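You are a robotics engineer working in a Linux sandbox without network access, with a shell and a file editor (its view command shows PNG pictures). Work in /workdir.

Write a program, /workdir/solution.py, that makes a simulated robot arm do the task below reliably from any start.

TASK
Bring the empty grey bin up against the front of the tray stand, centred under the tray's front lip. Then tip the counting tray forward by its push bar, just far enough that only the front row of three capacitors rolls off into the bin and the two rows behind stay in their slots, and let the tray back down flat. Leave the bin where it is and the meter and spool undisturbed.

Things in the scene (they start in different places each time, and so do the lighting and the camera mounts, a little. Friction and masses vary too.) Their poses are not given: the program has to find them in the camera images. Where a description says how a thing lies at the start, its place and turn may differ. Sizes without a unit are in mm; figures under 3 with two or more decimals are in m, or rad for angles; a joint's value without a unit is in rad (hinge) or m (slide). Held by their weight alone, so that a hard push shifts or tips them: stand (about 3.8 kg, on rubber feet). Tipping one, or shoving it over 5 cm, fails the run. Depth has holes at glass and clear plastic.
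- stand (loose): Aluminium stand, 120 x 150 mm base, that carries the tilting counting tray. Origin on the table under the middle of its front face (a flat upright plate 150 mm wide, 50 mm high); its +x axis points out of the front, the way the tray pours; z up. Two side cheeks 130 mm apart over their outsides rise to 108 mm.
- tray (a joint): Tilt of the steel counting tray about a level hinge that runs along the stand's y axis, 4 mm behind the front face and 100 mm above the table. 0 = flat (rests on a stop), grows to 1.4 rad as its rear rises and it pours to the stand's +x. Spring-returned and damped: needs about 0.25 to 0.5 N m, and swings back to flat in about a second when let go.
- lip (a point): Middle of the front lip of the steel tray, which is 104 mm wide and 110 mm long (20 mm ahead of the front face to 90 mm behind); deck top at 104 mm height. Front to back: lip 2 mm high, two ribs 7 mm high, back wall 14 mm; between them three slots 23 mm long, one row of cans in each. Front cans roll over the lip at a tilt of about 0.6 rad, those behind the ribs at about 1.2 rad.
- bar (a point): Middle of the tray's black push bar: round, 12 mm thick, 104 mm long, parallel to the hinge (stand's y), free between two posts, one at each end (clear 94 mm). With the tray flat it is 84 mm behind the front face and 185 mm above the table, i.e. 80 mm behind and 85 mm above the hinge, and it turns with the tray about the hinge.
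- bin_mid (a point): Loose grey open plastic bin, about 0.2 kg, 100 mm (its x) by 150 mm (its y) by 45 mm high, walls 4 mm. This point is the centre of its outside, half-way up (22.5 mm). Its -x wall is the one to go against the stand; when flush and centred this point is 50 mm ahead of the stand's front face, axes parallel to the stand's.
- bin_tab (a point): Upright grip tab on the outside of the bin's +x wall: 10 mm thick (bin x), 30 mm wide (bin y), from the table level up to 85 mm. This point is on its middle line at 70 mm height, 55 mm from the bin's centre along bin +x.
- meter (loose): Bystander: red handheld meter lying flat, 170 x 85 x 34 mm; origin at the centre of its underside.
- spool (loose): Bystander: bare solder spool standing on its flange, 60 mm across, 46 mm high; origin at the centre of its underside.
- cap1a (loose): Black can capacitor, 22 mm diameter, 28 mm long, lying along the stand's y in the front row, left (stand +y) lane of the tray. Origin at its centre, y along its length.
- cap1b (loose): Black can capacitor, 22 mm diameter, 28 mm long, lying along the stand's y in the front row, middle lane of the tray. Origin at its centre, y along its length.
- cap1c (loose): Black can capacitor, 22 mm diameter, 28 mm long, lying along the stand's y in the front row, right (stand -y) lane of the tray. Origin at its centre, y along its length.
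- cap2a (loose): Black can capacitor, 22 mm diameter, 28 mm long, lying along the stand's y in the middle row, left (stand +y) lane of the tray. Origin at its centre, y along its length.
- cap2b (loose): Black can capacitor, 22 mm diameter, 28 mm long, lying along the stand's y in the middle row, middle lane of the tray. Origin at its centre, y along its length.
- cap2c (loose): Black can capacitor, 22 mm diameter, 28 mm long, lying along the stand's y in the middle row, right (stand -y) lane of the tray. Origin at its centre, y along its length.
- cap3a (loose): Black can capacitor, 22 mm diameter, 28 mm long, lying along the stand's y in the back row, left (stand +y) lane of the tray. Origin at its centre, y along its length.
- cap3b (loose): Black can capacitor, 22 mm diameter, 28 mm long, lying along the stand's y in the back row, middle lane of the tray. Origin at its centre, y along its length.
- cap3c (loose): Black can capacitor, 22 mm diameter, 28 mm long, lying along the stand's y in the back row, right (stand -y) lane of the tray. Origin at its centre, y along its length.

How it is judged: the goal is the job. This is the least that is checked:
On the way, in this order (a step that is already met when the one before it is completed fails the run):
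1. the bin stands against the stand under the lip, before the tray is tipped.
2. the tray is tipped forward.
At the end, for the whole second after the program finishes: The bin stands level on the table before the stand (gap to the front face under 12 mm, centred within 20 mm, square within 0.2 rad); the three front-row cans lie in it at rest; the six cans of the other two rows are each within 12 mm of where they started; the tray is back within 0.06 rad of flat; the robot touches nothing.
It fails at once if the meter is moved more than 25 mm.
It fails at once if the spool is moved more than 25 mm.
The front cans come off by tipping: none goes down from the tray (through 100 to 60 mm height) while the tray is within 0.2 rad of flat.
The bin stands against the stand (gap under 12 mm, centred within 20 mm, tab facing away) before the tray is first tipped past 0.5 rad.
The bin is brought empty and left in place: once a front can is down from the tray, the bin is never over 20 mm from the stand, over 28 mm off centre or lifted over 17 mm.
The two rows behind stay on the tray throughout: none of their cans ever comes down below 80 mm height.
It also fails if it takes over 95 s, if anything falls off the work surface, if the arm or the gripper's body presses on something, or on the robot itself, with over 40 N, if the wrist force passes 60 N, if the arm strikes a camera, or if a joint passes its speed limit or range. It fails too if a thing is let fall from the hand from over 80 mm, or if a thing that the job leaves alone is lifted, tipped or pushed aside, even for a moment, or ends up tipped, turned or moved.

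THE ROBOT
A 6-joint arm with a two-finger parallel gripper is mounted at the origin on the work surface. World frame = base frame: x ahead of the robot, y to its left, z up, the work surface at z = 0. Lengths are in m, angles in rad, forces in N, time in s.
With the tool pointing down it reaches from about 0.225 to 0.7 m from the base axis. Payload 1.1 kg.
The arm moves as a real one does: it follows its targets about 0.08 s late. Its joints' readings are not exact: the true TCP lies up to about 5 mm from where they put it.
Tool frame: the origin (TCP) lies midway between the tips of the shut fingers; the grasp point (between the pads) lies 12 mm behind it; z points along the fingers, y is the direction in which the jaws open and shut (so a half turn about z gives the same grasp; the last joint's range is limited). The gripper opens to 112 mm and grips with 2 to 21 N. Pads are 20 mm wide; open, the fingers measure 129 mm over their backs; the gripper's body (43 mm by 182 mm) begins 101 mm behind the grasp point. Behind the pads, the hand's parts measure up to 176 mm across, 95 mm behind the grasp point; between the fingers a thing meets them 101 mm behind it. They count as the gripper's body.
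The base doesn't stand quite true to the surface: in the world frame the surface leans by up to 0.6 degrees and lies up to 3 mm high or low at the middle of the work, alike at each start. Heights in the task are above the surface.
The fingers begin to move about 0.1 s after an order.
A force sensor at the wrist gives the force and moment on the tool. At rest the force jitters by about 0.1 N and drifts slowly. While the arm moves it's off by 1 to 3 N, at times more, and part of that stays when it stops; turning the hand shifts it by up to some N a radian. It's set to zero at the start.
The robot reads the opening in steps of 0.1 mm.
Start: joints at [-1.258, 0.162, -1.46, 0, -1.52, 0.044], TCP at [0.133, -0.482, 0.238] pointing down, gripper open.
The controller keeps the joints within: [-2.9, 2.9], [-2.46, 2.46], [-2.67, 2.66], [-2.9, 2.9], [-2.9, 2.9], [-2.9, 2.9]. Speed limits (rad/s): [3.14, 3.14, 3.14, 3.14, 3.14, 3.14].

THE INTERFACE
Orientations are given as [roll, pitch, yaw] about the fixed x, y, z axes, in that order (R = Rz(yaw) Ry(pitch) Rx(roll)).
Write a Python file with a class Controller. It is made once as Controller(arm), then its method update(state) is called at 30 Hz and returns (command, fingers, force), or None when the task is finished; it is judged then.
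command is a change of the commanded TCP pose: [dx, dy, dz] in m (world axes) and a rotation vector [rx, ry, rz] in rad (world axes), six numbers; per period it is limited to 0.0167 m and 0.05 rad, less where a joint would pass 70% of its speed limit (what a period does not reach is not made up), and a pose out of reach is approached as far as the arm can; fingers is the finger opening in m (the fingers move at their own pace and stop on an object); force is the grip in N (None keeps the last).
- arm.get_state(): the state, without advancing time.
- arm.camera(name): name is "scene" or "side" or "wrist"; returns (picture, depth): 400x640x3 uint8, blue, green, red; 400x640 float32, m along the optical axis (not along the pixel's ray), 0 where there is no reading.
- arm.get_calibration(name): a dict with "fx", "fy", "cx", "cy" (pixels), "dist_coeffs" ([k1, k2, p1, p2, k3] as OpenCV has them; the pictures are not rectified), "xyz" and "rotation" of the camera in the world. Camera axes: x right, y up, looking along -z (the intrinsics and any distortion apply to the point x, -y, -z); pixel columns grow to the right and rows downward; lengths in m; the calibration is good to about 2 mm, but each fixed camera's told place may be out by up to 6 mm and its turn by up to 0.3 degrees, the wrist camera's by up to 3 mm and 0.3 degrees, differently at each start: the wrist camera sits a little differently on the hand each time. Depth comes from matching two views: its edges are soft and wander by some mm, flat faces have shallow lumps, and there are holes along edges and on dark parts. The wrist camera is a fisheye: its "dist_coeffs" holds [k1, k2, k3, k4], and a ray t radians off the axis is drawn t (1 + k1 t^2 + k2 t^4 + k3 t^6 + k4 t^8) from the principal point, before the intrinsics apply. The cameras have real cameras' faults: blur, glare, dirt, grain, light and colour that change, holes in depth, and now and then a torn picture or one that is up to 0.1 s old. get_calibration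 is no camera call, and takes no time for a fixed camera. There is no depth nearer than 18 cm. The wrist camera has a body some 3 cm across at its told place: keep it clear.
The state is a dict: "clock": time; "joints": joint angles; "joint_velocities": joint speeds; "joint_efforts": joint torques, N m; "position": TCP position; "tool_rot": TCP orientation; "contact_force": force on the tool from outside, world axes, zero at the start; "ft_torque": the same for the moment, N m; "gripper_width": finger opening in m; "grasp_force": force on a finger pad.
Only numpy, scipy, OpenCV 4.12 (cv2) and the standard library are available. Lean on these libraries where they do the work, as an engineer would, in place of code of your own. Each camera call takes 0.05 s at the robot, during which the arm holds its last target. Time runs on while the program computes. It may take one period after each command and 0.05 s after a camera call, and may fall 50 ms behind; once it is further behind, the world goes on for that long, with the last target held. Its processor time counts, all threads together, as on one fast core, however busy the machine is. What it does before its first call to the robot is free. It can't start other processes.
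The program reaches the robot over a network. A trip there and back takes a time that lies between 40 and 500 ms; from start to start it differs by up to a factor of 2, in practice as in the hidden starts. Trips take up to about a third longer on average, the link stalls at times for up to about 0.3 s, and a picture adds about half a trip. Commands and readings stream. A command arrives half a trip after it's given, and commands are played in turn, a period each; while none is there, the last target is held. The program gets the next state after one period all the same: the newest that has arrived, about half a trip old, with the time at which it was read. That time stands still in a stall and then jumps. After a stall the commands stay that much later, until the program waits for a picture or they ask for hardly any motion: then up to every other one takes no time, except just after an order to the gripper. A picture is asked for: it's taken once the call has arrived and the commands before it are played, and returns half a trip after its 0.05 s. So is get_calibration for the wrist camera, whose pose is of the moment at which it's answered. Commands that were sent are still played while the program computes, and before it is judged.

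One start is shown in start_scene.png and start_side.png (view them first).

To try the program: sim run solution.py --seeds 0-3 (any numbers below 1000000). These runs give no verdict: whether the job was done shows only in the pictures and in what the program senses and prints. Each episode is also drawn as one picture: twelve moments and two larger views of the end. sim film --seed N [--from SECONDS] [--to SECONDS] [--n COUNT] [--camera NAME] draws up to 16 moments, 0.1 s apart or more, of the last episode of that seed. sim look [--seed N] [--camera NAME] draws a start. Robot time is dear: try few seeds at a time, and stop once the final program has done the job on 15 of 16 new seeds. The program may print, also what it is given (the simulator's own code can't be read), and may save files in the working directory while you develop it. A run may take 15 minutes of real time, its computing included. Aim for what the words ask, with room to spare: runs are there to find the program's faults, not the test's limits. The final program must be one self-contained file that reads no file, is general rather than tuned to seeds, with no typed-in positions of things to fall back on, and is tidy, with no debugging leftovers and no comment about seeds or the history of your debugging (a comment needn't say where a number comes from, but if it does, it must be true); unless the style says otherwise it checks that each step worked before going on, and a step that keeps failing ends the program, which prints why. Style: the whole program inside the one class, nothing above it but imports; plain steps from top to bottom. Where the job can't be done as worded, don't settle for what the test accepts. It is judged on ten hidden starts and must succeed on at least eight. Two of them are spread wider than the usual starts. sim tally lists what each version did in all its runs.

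View /workdir/start_scene.png

View /workdir/start_side.png

```bash
cd /workdir; ls -la; sim --help; sim run --help; sim look --help; sim film --help; nproc; python3 -c "import numpy,scipy,cv2;print(numpy.__version__,scipy.__version__,cv2.__version__)"; pip list 2>/dev/null
```

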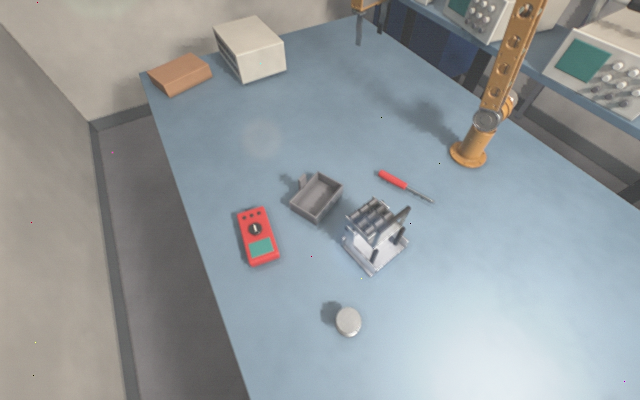

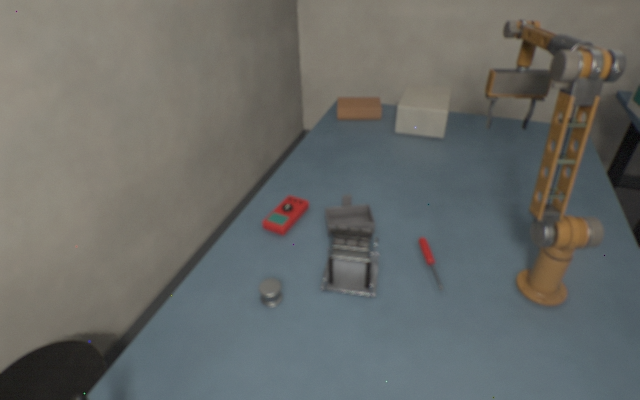

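```text
total 616
drwxr-xr-x  3 agent agent   4096 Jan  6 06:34 .
drwxr-xr-x 23 root  root    4096 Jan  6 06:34 ..
drwxr-xr-x  2 agent agent   4096 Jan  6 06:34 pics
-rw-r--r--  1 agent agent 331093 Jan  1  1970 start_scene.png
-rw-r--r--  1 agent agent 283594 Jan  1  1970 start_side.png
usage: sim [-h] {run,look,film,tally} ...

positional arguments:
  {run,look,film,tally}

options:
  -h, --help            show this help message and exit
usage: sim run [-h] [--seeds SEEDS] [--film] program

positional arguments:
  program

options:
  -h, --help     show this help message and exit
  --seeds SEEDS
  --film
usage: sim look [-h] [--seed SEED] [--camera CAMERA]

options:
  -h, --help       show this help message and exit
  --seed SEED
  --camera CAMERA
usage: sim film [-h] [--seed SEED] [--from START] [--to STOP] [--n N]
                [--camera CAMERA]

options:
  -h, --help       show this help message and exit
  --seed SEED
  --from START
  --to STOP
  --n N
  --camera CAMERA
4
2.3.5 1.16.1 4.12.0
```

```bash
cd /workdir; for s in 1 2 3 4 5 6 7 8; do sim look --seed $s --camera scene; done; sim look --seed 1 --camera wrist; ls pics; sim tally
```

```text
picture: /workdir/pics/look_1.png
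picture: /workdir/pics/look_2.png
picture: /workdir/pics/look_3.png
picture: /workdir/pics/look_4.png
picture: /workdir/pics/look_5.png
picture: /workdir/pics/look_6.png
picture: /workdir/pics/look_7.png
picture: /workdir/pics/look_8.png
picture: /workdir/pics/look_9.png
look_1.png
look_2.png
look_3.png
look_4.png
look_5.png
look_6.png
look_7.png
look_8.png
look_9.png
no runs yet
```

```bash
cd /workdir; python3 -c "
import cv2,numpy as np
I=[cv2.imread(f'pics/look_{i}.png') for i in range(1,10)]
print([i.shape for i in I])
cv2.imwrite('m.png',np.vstack([np.hstack(I[i*3:i*3+3]) for i in range(3)]))"
```

View /workdir/m.png

```text
[(400, 640, 3), (400, 640, 3), (400, 640, 3), (400, 640, 3), (400, 640, 3), (400, 640, 3), (400, 640, 3), (400, 640, 3), (400, 640, 3)]
```

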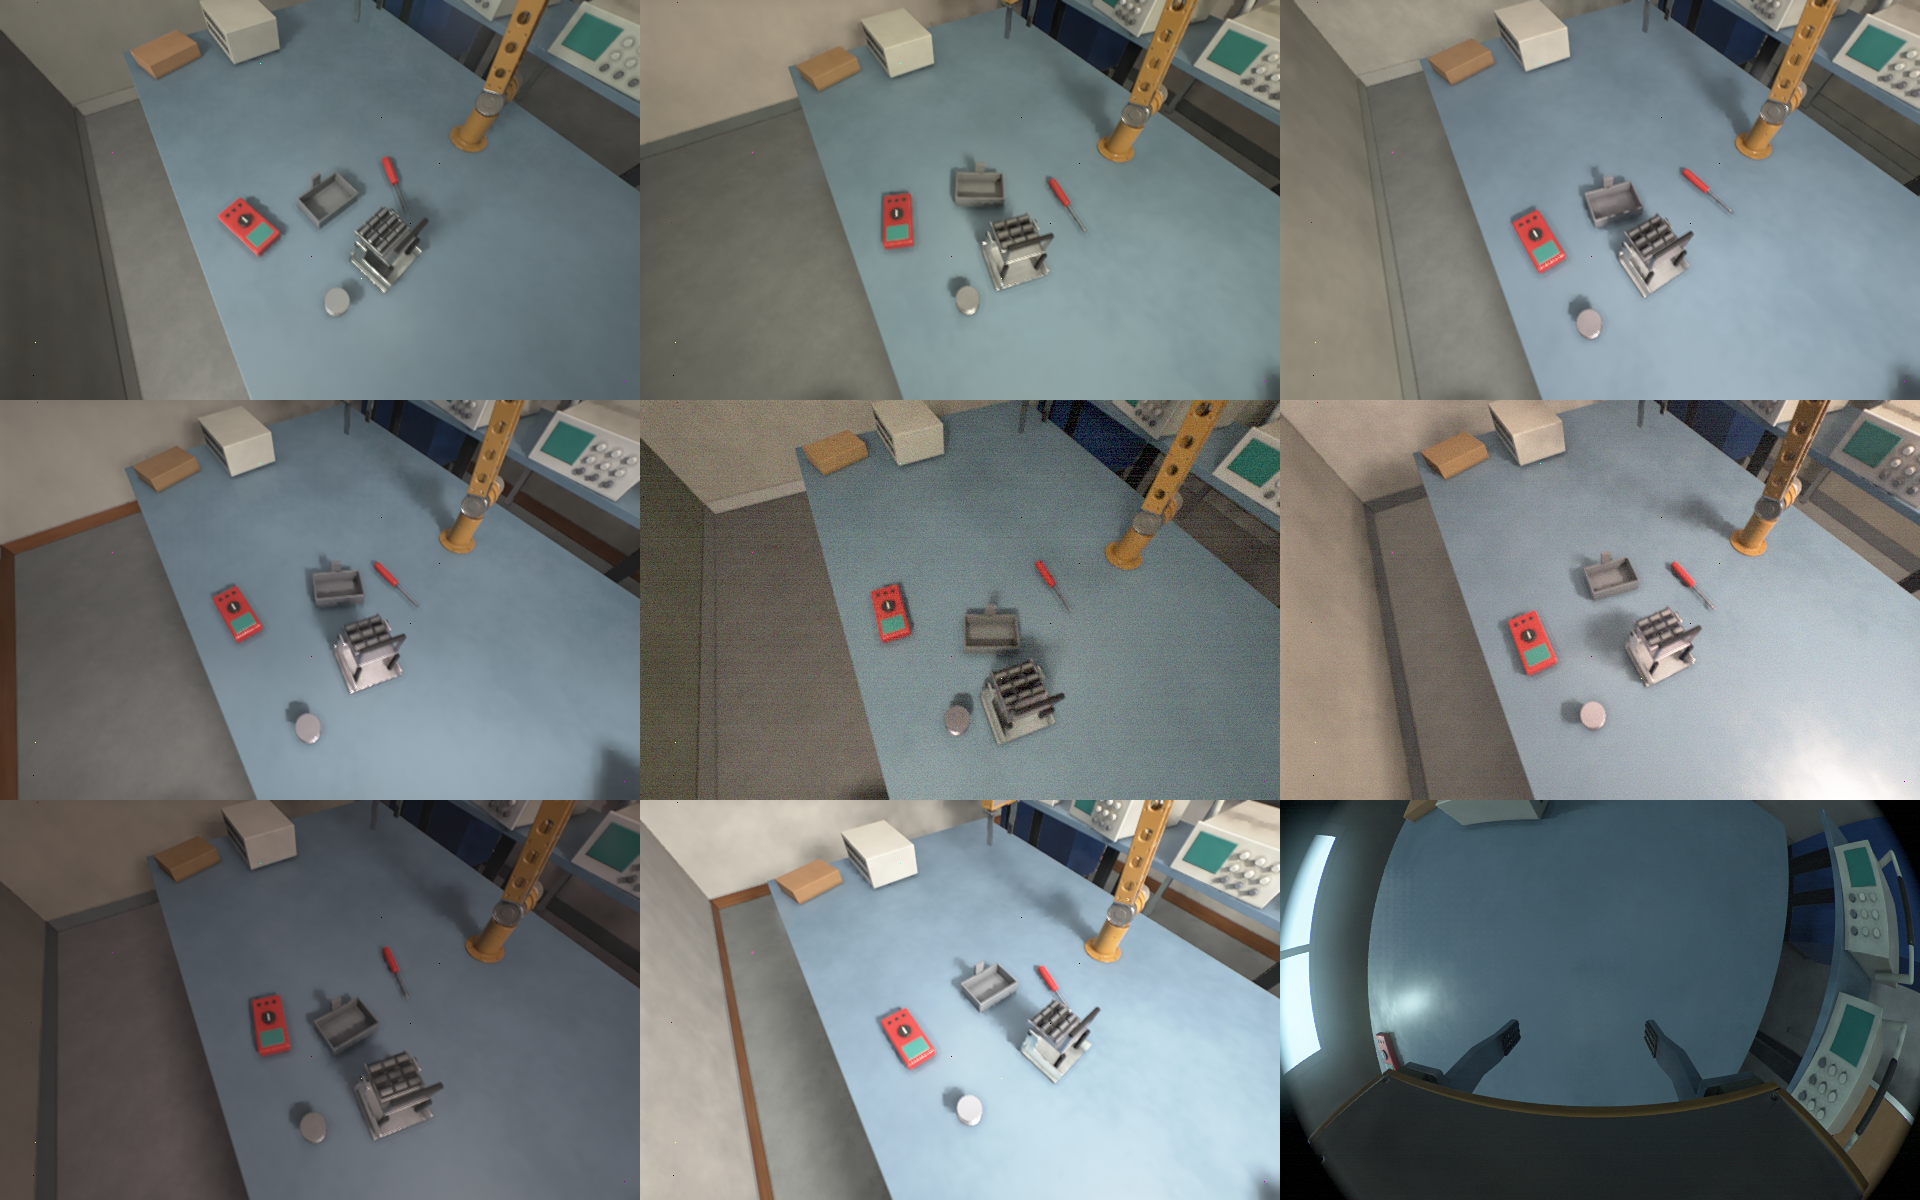

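```bash
cd /workdir; mkdir -p data; cat > probe.py <<'E'
import numpy as np, pickle, time
from scipy.spatial.transform import Rotation as R
class Controller:
    def __init__(s, arm):
        s.arm=arm; s.g=s.run(); s.out=[]; s.log=[]
    def update(s, st):
        s.st=st; s.log.append(st)
        return next(s.g,None)
    def snap(s,n):
        im,d=s.arm.camera(n); c=s.arm.get_calibration(n); st=s.arm.get_state()
        s.out.append((n,im,d,c,st)); print(n,c,st['clock'],st['position'],st['tool_rot'],st['joints'])
    def move(s,p,yaw,T):
        Rt=R.from_euler('xyz',[np.pi,0,yaw]); dp=np.array(p)-s.p; dr=(Rt*s.R.inv()).as_rotvec()
        n=int(T*30); u=np.linspace(0,1,n+1); u=u*u*(3-2*u)
        for k in np.diff(u): yield (list(dp*k)+list(dr*k),0.112,None)
        s.p=np.array(p); s.R=Rt
        for i in range(25): yield ([0]*6,0.112,None)
    def run(s):
        print(s.st)
        s.p=np.array(s.st['position']); s.R=R.from_euler('xyz',s.st['tool_rot'])
        y0=s.st['tool_rot'][2]
        for n in ['scene','scene','side','side','wrist']: s.snap(n)
        yield from s.move([0.42,-0.2,0.30],y0,2.5); s.snap('wrist')
        yield from s.move([0.42,-0.0,0.30],y0,1.5); s.snap('wrist')
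        yield from s.move([0.42,0.12,0.30],y0,1.5); s.snap('wrist');s.snap('wrist')
        yield from s.move([0.42,0.2,0.26],y0,1.5); s.snap('wrist')
        pickle.dump((s.out,s.log),open('data/p_%d.pkl'%(time.time()*1000%1e9),'wb'))
E
sim run probe.py --seeds 1; ls data pics
```

```text
seed 1: ran (15.62 s)
  peaks (forces smoothed over 0.04 s; joint_speed as a share of its limit): {'wrist_N': 0.83, 'joint_speed': 0.18}
  printed:
    {'clock': 0.0, 'joints': array([-1.26058051,  0.1615044 , -1.46652062,  0.00275296, -1.51810577,
            0.04402343]), 'joint_velocities': array([-0.00228064,  0.00014814, -0.00114054, -0.00177139,  0.00188301,
            0.00199118]), 'joint_efforts': array([ 7.98722571e-02, -1.19150259e+01,  7.71889614e+00, -4.05600789e-01,
           -1.39414940e-03,  7.67220591e-03]), 'position': array([ 0.13194658, -0.48060605,  0.23546646]), 'tool_rot': array([-3.13904656,  0.0046549 , -1.30474924]), 'contact_force': array([0., 0., 0.]), 'ft_torque': array([0.00471162, 0.0031409 , 0.00177539]), 'grasp_force': 0.0, 'gripper_width': 0.111555}
    scene {'fx': 275.22222222222223, 'fy': 275.22222222222223, 'cx': 319.5, 'cy': 199.5, 'dist_coeffs': array([-0.0033,  0.0014,  0.    ,  0.    ,  0.    ]), 'xyz': array([0.79852218, 0.32407585, 0.70941172]), 'rotation': array([ 0.54121129, -0.00962807,  2.61400879])} 0.2 [ 0.13195172 -0.48060324  0.23547883] [-3.13903649  0.00463043 -1.30473927] [-1.26057463  0.16147881 -1.46652075  0.00276194 -1.51810635  0.04401887]
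    scene {'fx': 275.22222222222223, 'fy': 275.22222222222223, 'cx': 319.5, 'cy': 199.5, 'dist_coeffs': array([-0.0033,  0.0014,  0.    ,  0.    ,  0.    ]), 'xyz': array([0.79852218, 0.32407585, 0.70941172]), 'rotation': array([ 0.54121129, -0.00962807,  2.61400879])} 0.525 [ 0.13195518 -0.48059627  0.23547689] [-3.13902695  0.00464237 -1.30473642] [-1.26057011  0.16147372 -1.46653021  0.00277202 -1.51811349  0.04402003]
    side {'fx': 385.01666666666665, 'fy': 385.1333333333334, 'cx': 322.5444444444445, 'cy': 201.2722222222222, 'dist_coeffs': array([ 5.900e-03, -4.444e-02, -1.500e-04, -7.000e-05,  3.001e-02]), 'xyz': array([0.31611051, 0.87722536, 0.82014163]), 'rotation': array([ 0.92664941,  0.01036669, -2.80974916])} 0.7917 [ 0.13196053 -0.48060031  0.23547979] [-3.13901761  0.00462504 -1.30472996] [-1.26056777  0.16147288 -1.46652379  0.00278057 -1.51810303  0.04401544]
    side {'fx': 385.01666666666665, 'fy': 385.1333333333334, 'cx': 322.5444444444445, 'cy': 201.2722222222222, 'dist_coeffs': array([ 5.900e-03, -4.444e-02, -1.500e-04, -7.000e-05,  3.001e-02]), 'xyz': array([0.31611051, 0.87722536, 0.82014163]), 'rotation': array([ 0.92664941,  0.01036669, -2.80974916])} 1.1083 [ 0.13196734 -0.48059659  0.23547477] [-3.13901034  0.00463933 -1.30472459] [-1.26055748  0.16148074 -1.4665257   0.0027885  -1.5181072   0.04401995]
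    wrist {'fx': 213.0, 'fy': 213.1, 'cx': 319.5, 'cy': 199.5, 'dist_coeffs': array([-0.0129, -0.0052,  0.    ,  0.    ]), 'xyz': array([ 0.13563667, -0.55012329,  0.40806884]), 'rotation': array([-2.42316771e-01,  2.16373623e-03, -2.87574390e+00])} 1.5583 [ 0.13196672 -0.48059997  0.23547817] [-3.13902147  0.0046292  -1.30471818] [-1.26055342  0.16148001 -1.46651969  0.00277691 -1.51810433  0.0440182 ]
    wrist {'fx': 213.0, 'fy': 213.1, 'cx': 319.5, 'cy': 199.5, 'dist_coeffs': array([-0.0129, -0.0052,  0.    ,  0.    ]), 'xyz': array([ 0.42357029, -0.27090003,  0.47630131]), 'rotation': array([-0.23461066, -0.00502119, -2.87759281])} 5.3333 [ 0.41917208 -0.20297534  0.30309222] [ 3.13697888e+00 -3.06669843e-03 -1.30656662e+00] [-0.4002841   0.0755582  -1.40763257 -0.00528041 -1.66014155  0.90582301]
    wrist {'fx': 213.0, 'fy': 213.1, 'cx': 319.5, 'cy': 199.5, 'dist_coeffs': array([-0.0129, -0.0052,  0.    ,  0.    ]), 'xyz': array([ 0.42514545, -0.06922521,  0.47626701]), 'rotation': array([-0.23311113, -0.0030253 , -2.8731279 ])} 8.1583 [ 0.42084688 -0.00148282  0.30298295] [ 3.13897317 -0.00456901 -1.30210258] [ 0.05237682 -0.04204054 -1.52719013 -0.00504392 -1.65801975  1.35404995]
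    wrist {'fx': 213.0, 'fy': 213.1, 'cx': 319.5, 'cy': 199.5, 'dist_coeffs': array([-0.0129, -0.0052,  0.    ,  0.    ]), 'xyz': array([0.42512931, 0.05085563, 0.47625275]), 'rotation': array([-0.23329513, -0.00303503, -2.87324616])} 10.9417 [0.42083017 0.11862887 0.30298056] [ 3.13896874 -0.00438773 -1.30223111] [ 0.32798887  0.00178087 -1.48408115 -0.00424047 -1.65860974  1.62985993]
    wrist {'fx': 213.0, 'fy': 213.1, 'cx': 319.5, 'cy': 199.5, 'dist_coeffs': array([-0.0129, -0.0052,  0.    ,  0.    ]), 'xyz': array([0.42514277, 0.05085497, 0.4762535 ]), 'rotation': array([-0.23329005, -0.00303472, -2.87305753])} 11.425 [0.42082839 0.11861794 0.30297918] [ 3.13895225 -0.00442706 -1.30203389] [ 0.32799451  0.00178138 -1.48408718 -0.00427947 -1.65862116  1.62966505]
    wrist {'fx': 213.0, 'fy': 213.1, 'cx': 319.5, 'cy': 199.5, 'dist_coeffs': array([-0.0129, -0.0052,  0.    ,  0.    ]), 'xyz': array([0.42507915, 0.13089544, 0.43615785]), 'rotation': array([-0.23325914, -0.00329707, -2.872865  ])} 14.2417 [0.42071129 0.19864871 0.2628833 ] [ 3.1387059  -0.00441927 -1.30184226] [ 0.49078554  0.07162902 -1.50350489 -0.00367582 -1.5702471   1.79264316]
seed 1 drawn, picture: /workdir/pics/film_1_1.png
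1 run
data:
p_217320074.pkl

pics:
film_1_1.png
look_1.png
look_2.png
look_3.png
look_4.png
look_5.png
look_6.png
look_7.png
look_8.png
look_9.png
```

```bash
cd /workdir; cat > v.py <<'E'
import pickle,glob,cv2,numpy as np
out,log=pickle.load(open(sorted(glob.glob('data/p_*'))[-1],'rb'))
rows=[]
for i in [0,2,6,7,9]:
    n,im,d,c,st=out[i]
    lo,hi=(0.5,1.4) if n!='wrist' else (0.18,0.55)
    dc=cv2.applyColorMap(np.clip((d-lo)/(hi-lo)*255,0,255).astype(np.uint8),cv2.COLORMAP_TURBO); dc[d==0]=0
    rows.append(np.hstack([im,dc]))
cv2.imwrite('m.png',np.vstack(rows))
E
python3 v.py
```

View /workdir/m.png

View /workdir/pics/film_1_1.png

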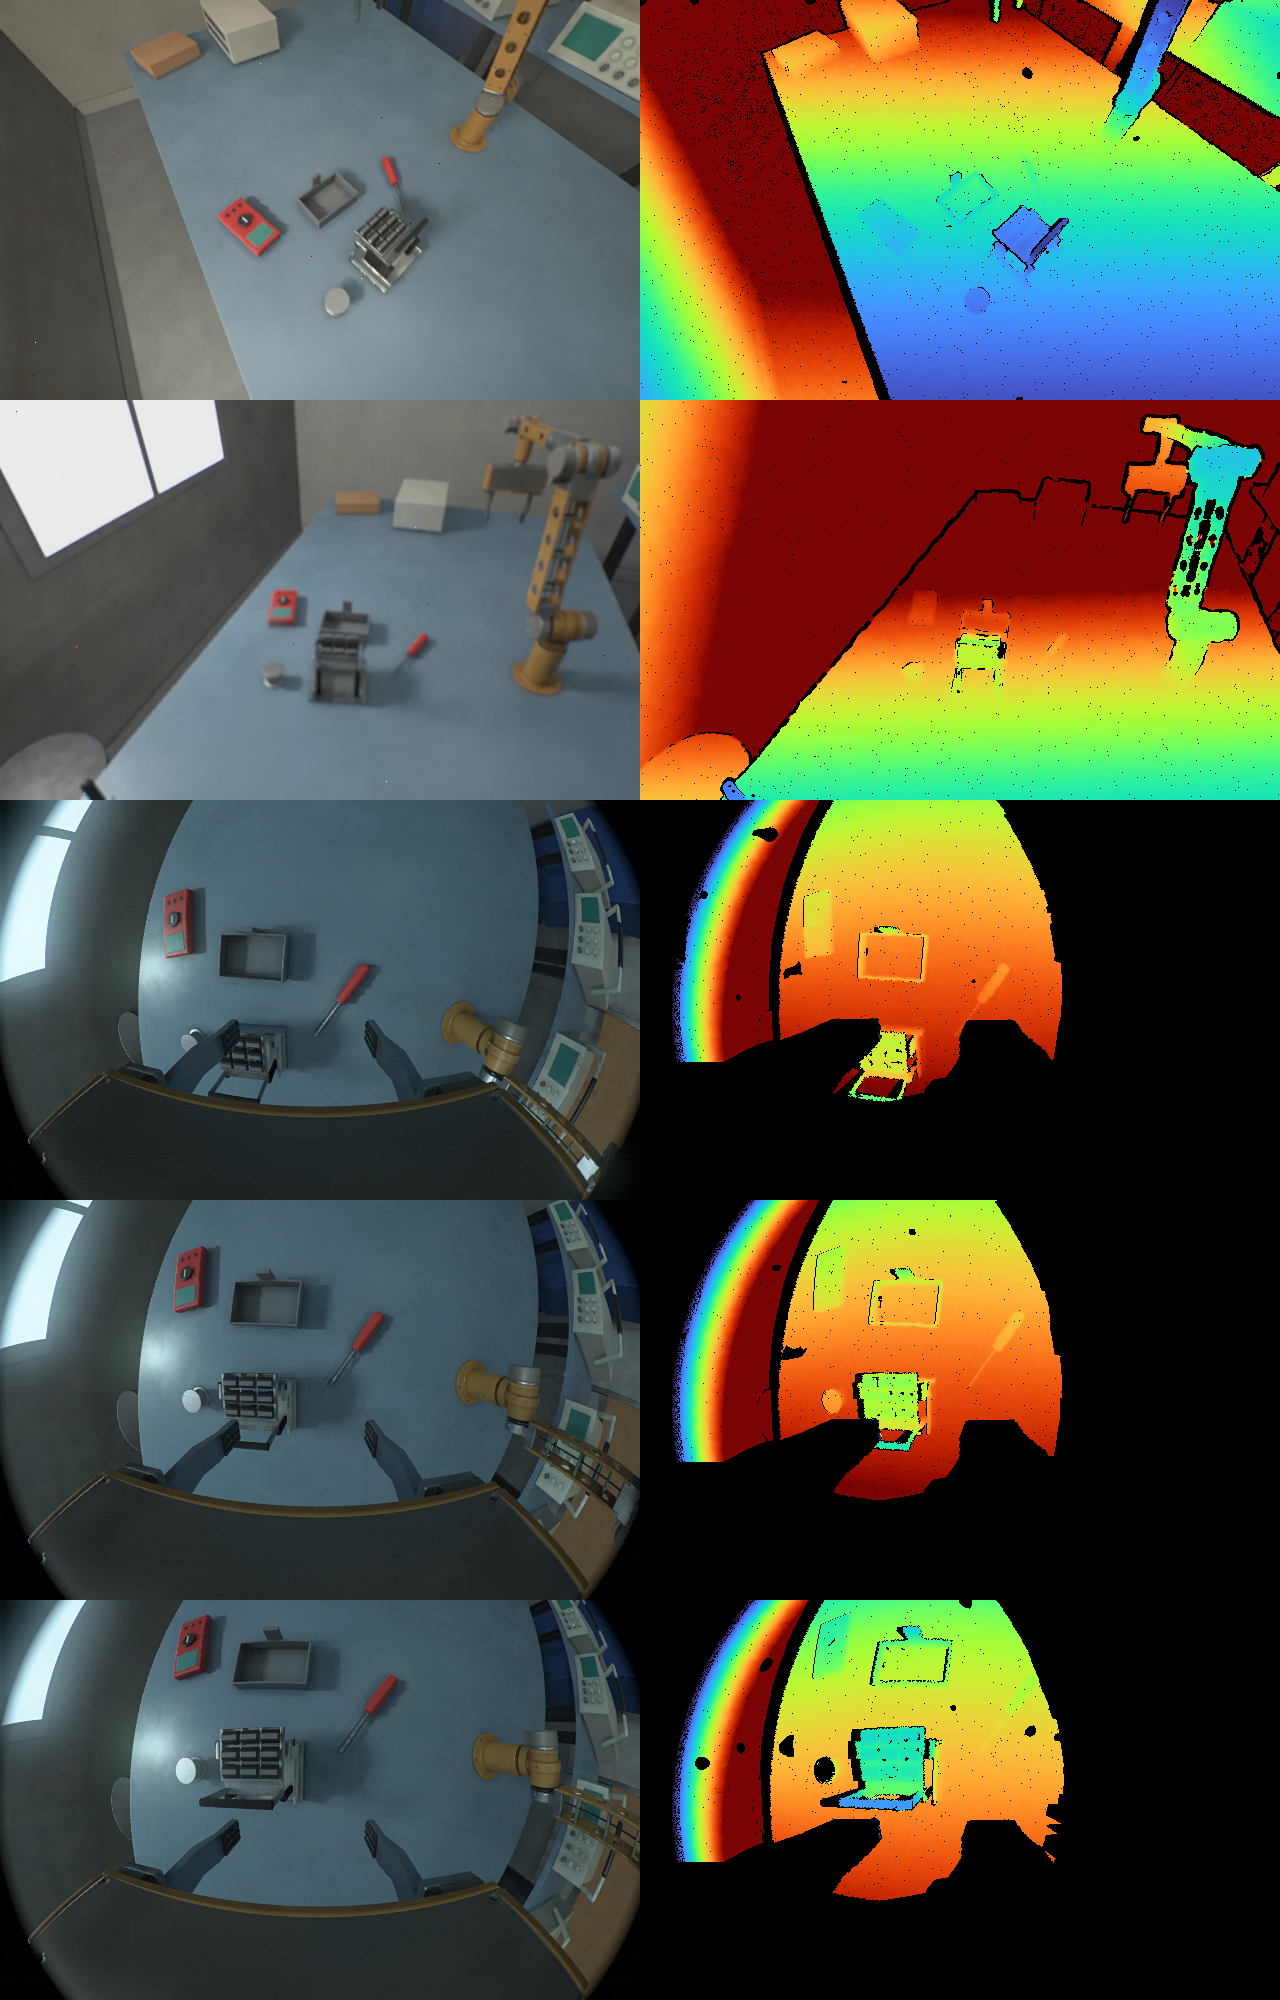

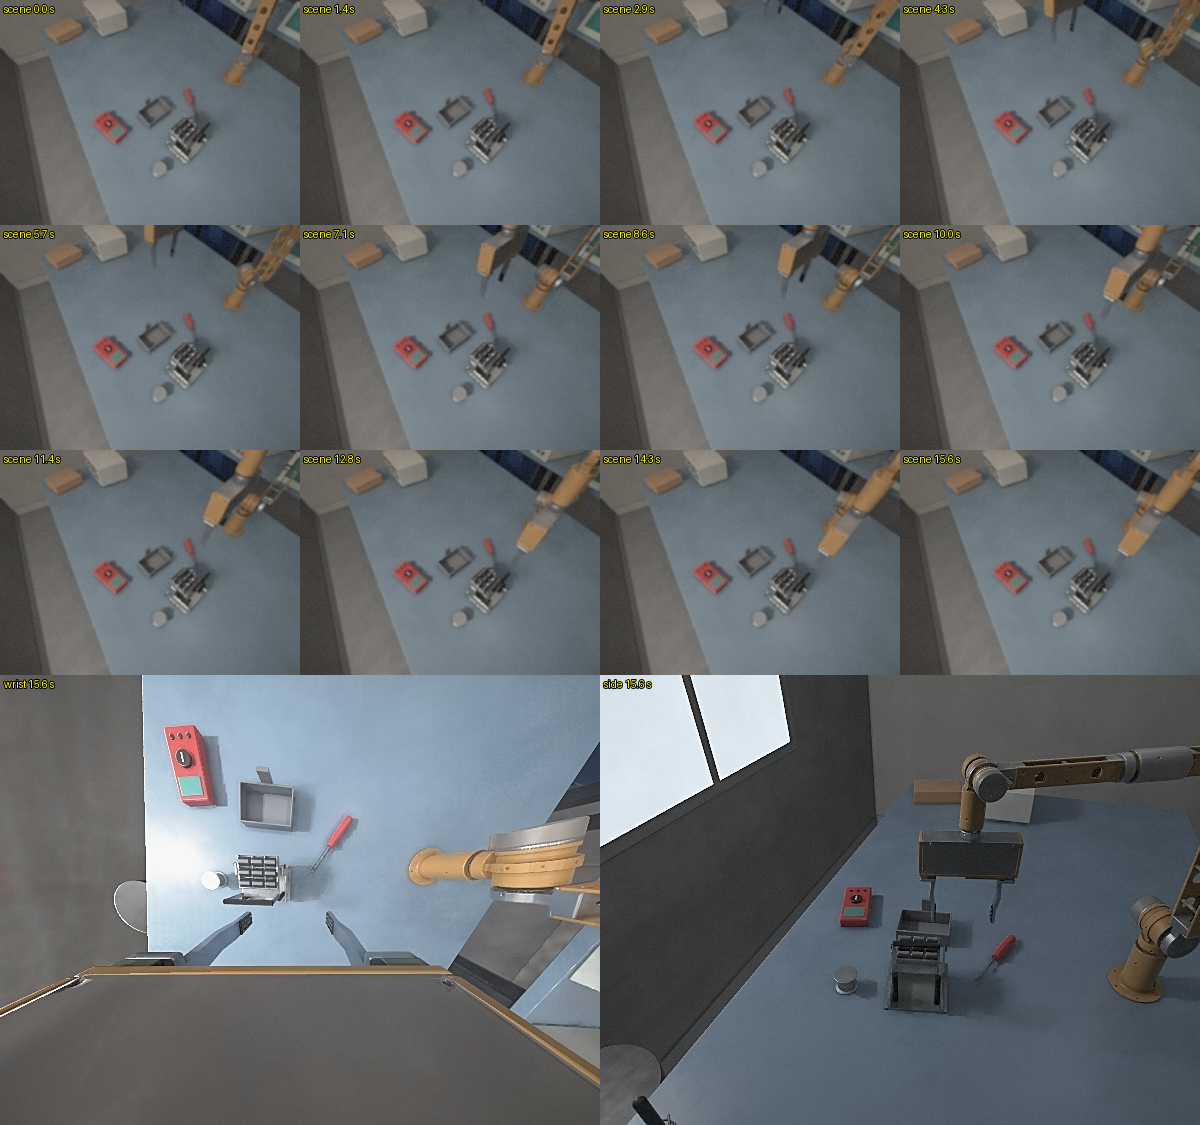

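```bash
cd /workdir; cat > lib.py <<'E'
import pickle,glob,cv2,numpy as np
from scipy.spatial.transform import Rotation as R
def cloud(n,d,c):
    K=np.array([[c['fx'],0,c['cx']],[0,c['fy'],c['cy']],[0,0,1]])
    v,u=np.nonzero(d>0); uv=np.c_[u,v].astype(np.float64)[:,None]
    xy=(cv2.fisheye.undistortPoints if n=='wrist' else cv2.undistortPoints)(uv,K,np.array(c['dist_coeffs']))[:,0]
    z=d[v,u]; P=np.c_[xy[:,0]*z,-xy[:,1]*z,-z]
    return R.from_euler('xyz',c['rotation']).apply(P)+c['xyz'],v,u
def plot(P,ax,lo,hi,col,s=2000):
    W=((np.array(hi)-lo)*s).astype(int); img=np.zeros((W[1],W[0],3),np.uint8)
    q=((P[:,ax]-lo)*s).astype(int); ok=(q>=0).all(1)&(q<W-1).all(1)
    o=np.argsort(P[:,2]); o=o[ok[o]]
    for a in (0,1):
      for b in (0,1): img[W[1]-1-q[o,1]-a,q[o,0]+b]=col[o]
    return img
def hcol(z,hi=0.2): return cv2.applyColorMap(np.clip((z+0.01)/hi*255,0,255).astype(np.uint8)[:,None],cv2.COLORMAP_TURBO)[:,0]
E
cat > v.py <<'E'
from lib import *
out,log=pickle.load(open(sorted(glob.glob('data/p_*'))[-1],'rb'))
rows=[];r2=[]
for i in [0,2,6,7,9]:
    n,im,d,c,st=out[i]
    P,v,u=cloud(n,d,c)
    m=(P[:,0]>0.2)&(P[:,0]<0.75)&(abs(P[:,1])<0.4)&(abs(P[:,2])<0.012)
    A=np.c_[P[m,:2]-[0.45,0],np.ones(m.sum())]; w=np.linalg.lstsq(A,P[m,2],rcond=None)[0]; print(n,w,np.std(A@w-P[m,2]))
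    rows.append(plot(P,[0,1],[0.40,-0.25],[0.66,0.25],hcol(P[:,2]),1500))
    m=(abs(P[:,0]-0.52)<0.09)
    r2.append(plot(P[m],[2,1],[-0.02,-0.25],[0.24,0.25],hcol(P[m,2]),1500))
cv2.imwrite('m.png',np.vstack([np.hstack(rows),np.hstack(r2)]))
n,im,d,c,st=out[9]
cv2.imwrite('m2.png',cv2.resize(im[20:240,160:360],None,fx=5,fy=5,interpolation=cv2.INTER_CUBIC))
E
python3 v.py
```

View /workdir/m.png

View /workdir/m2.png

```text
scene [-0.00564787  0.00177278 -0.00179318] 0.002664305342226657
side [-0.0087169  -0.00219929  0.00109131] 0.002831088961854379
wrist [-0.00905204  0.00077236  0.00049925] 0.0019496988596061215
wrist [-0.00788803 -0.00082475  0.00044201] 0.002020633187691921
wrist [-0.00733708 -0.00218876  0.00059147] 0.0020135196088791264
```

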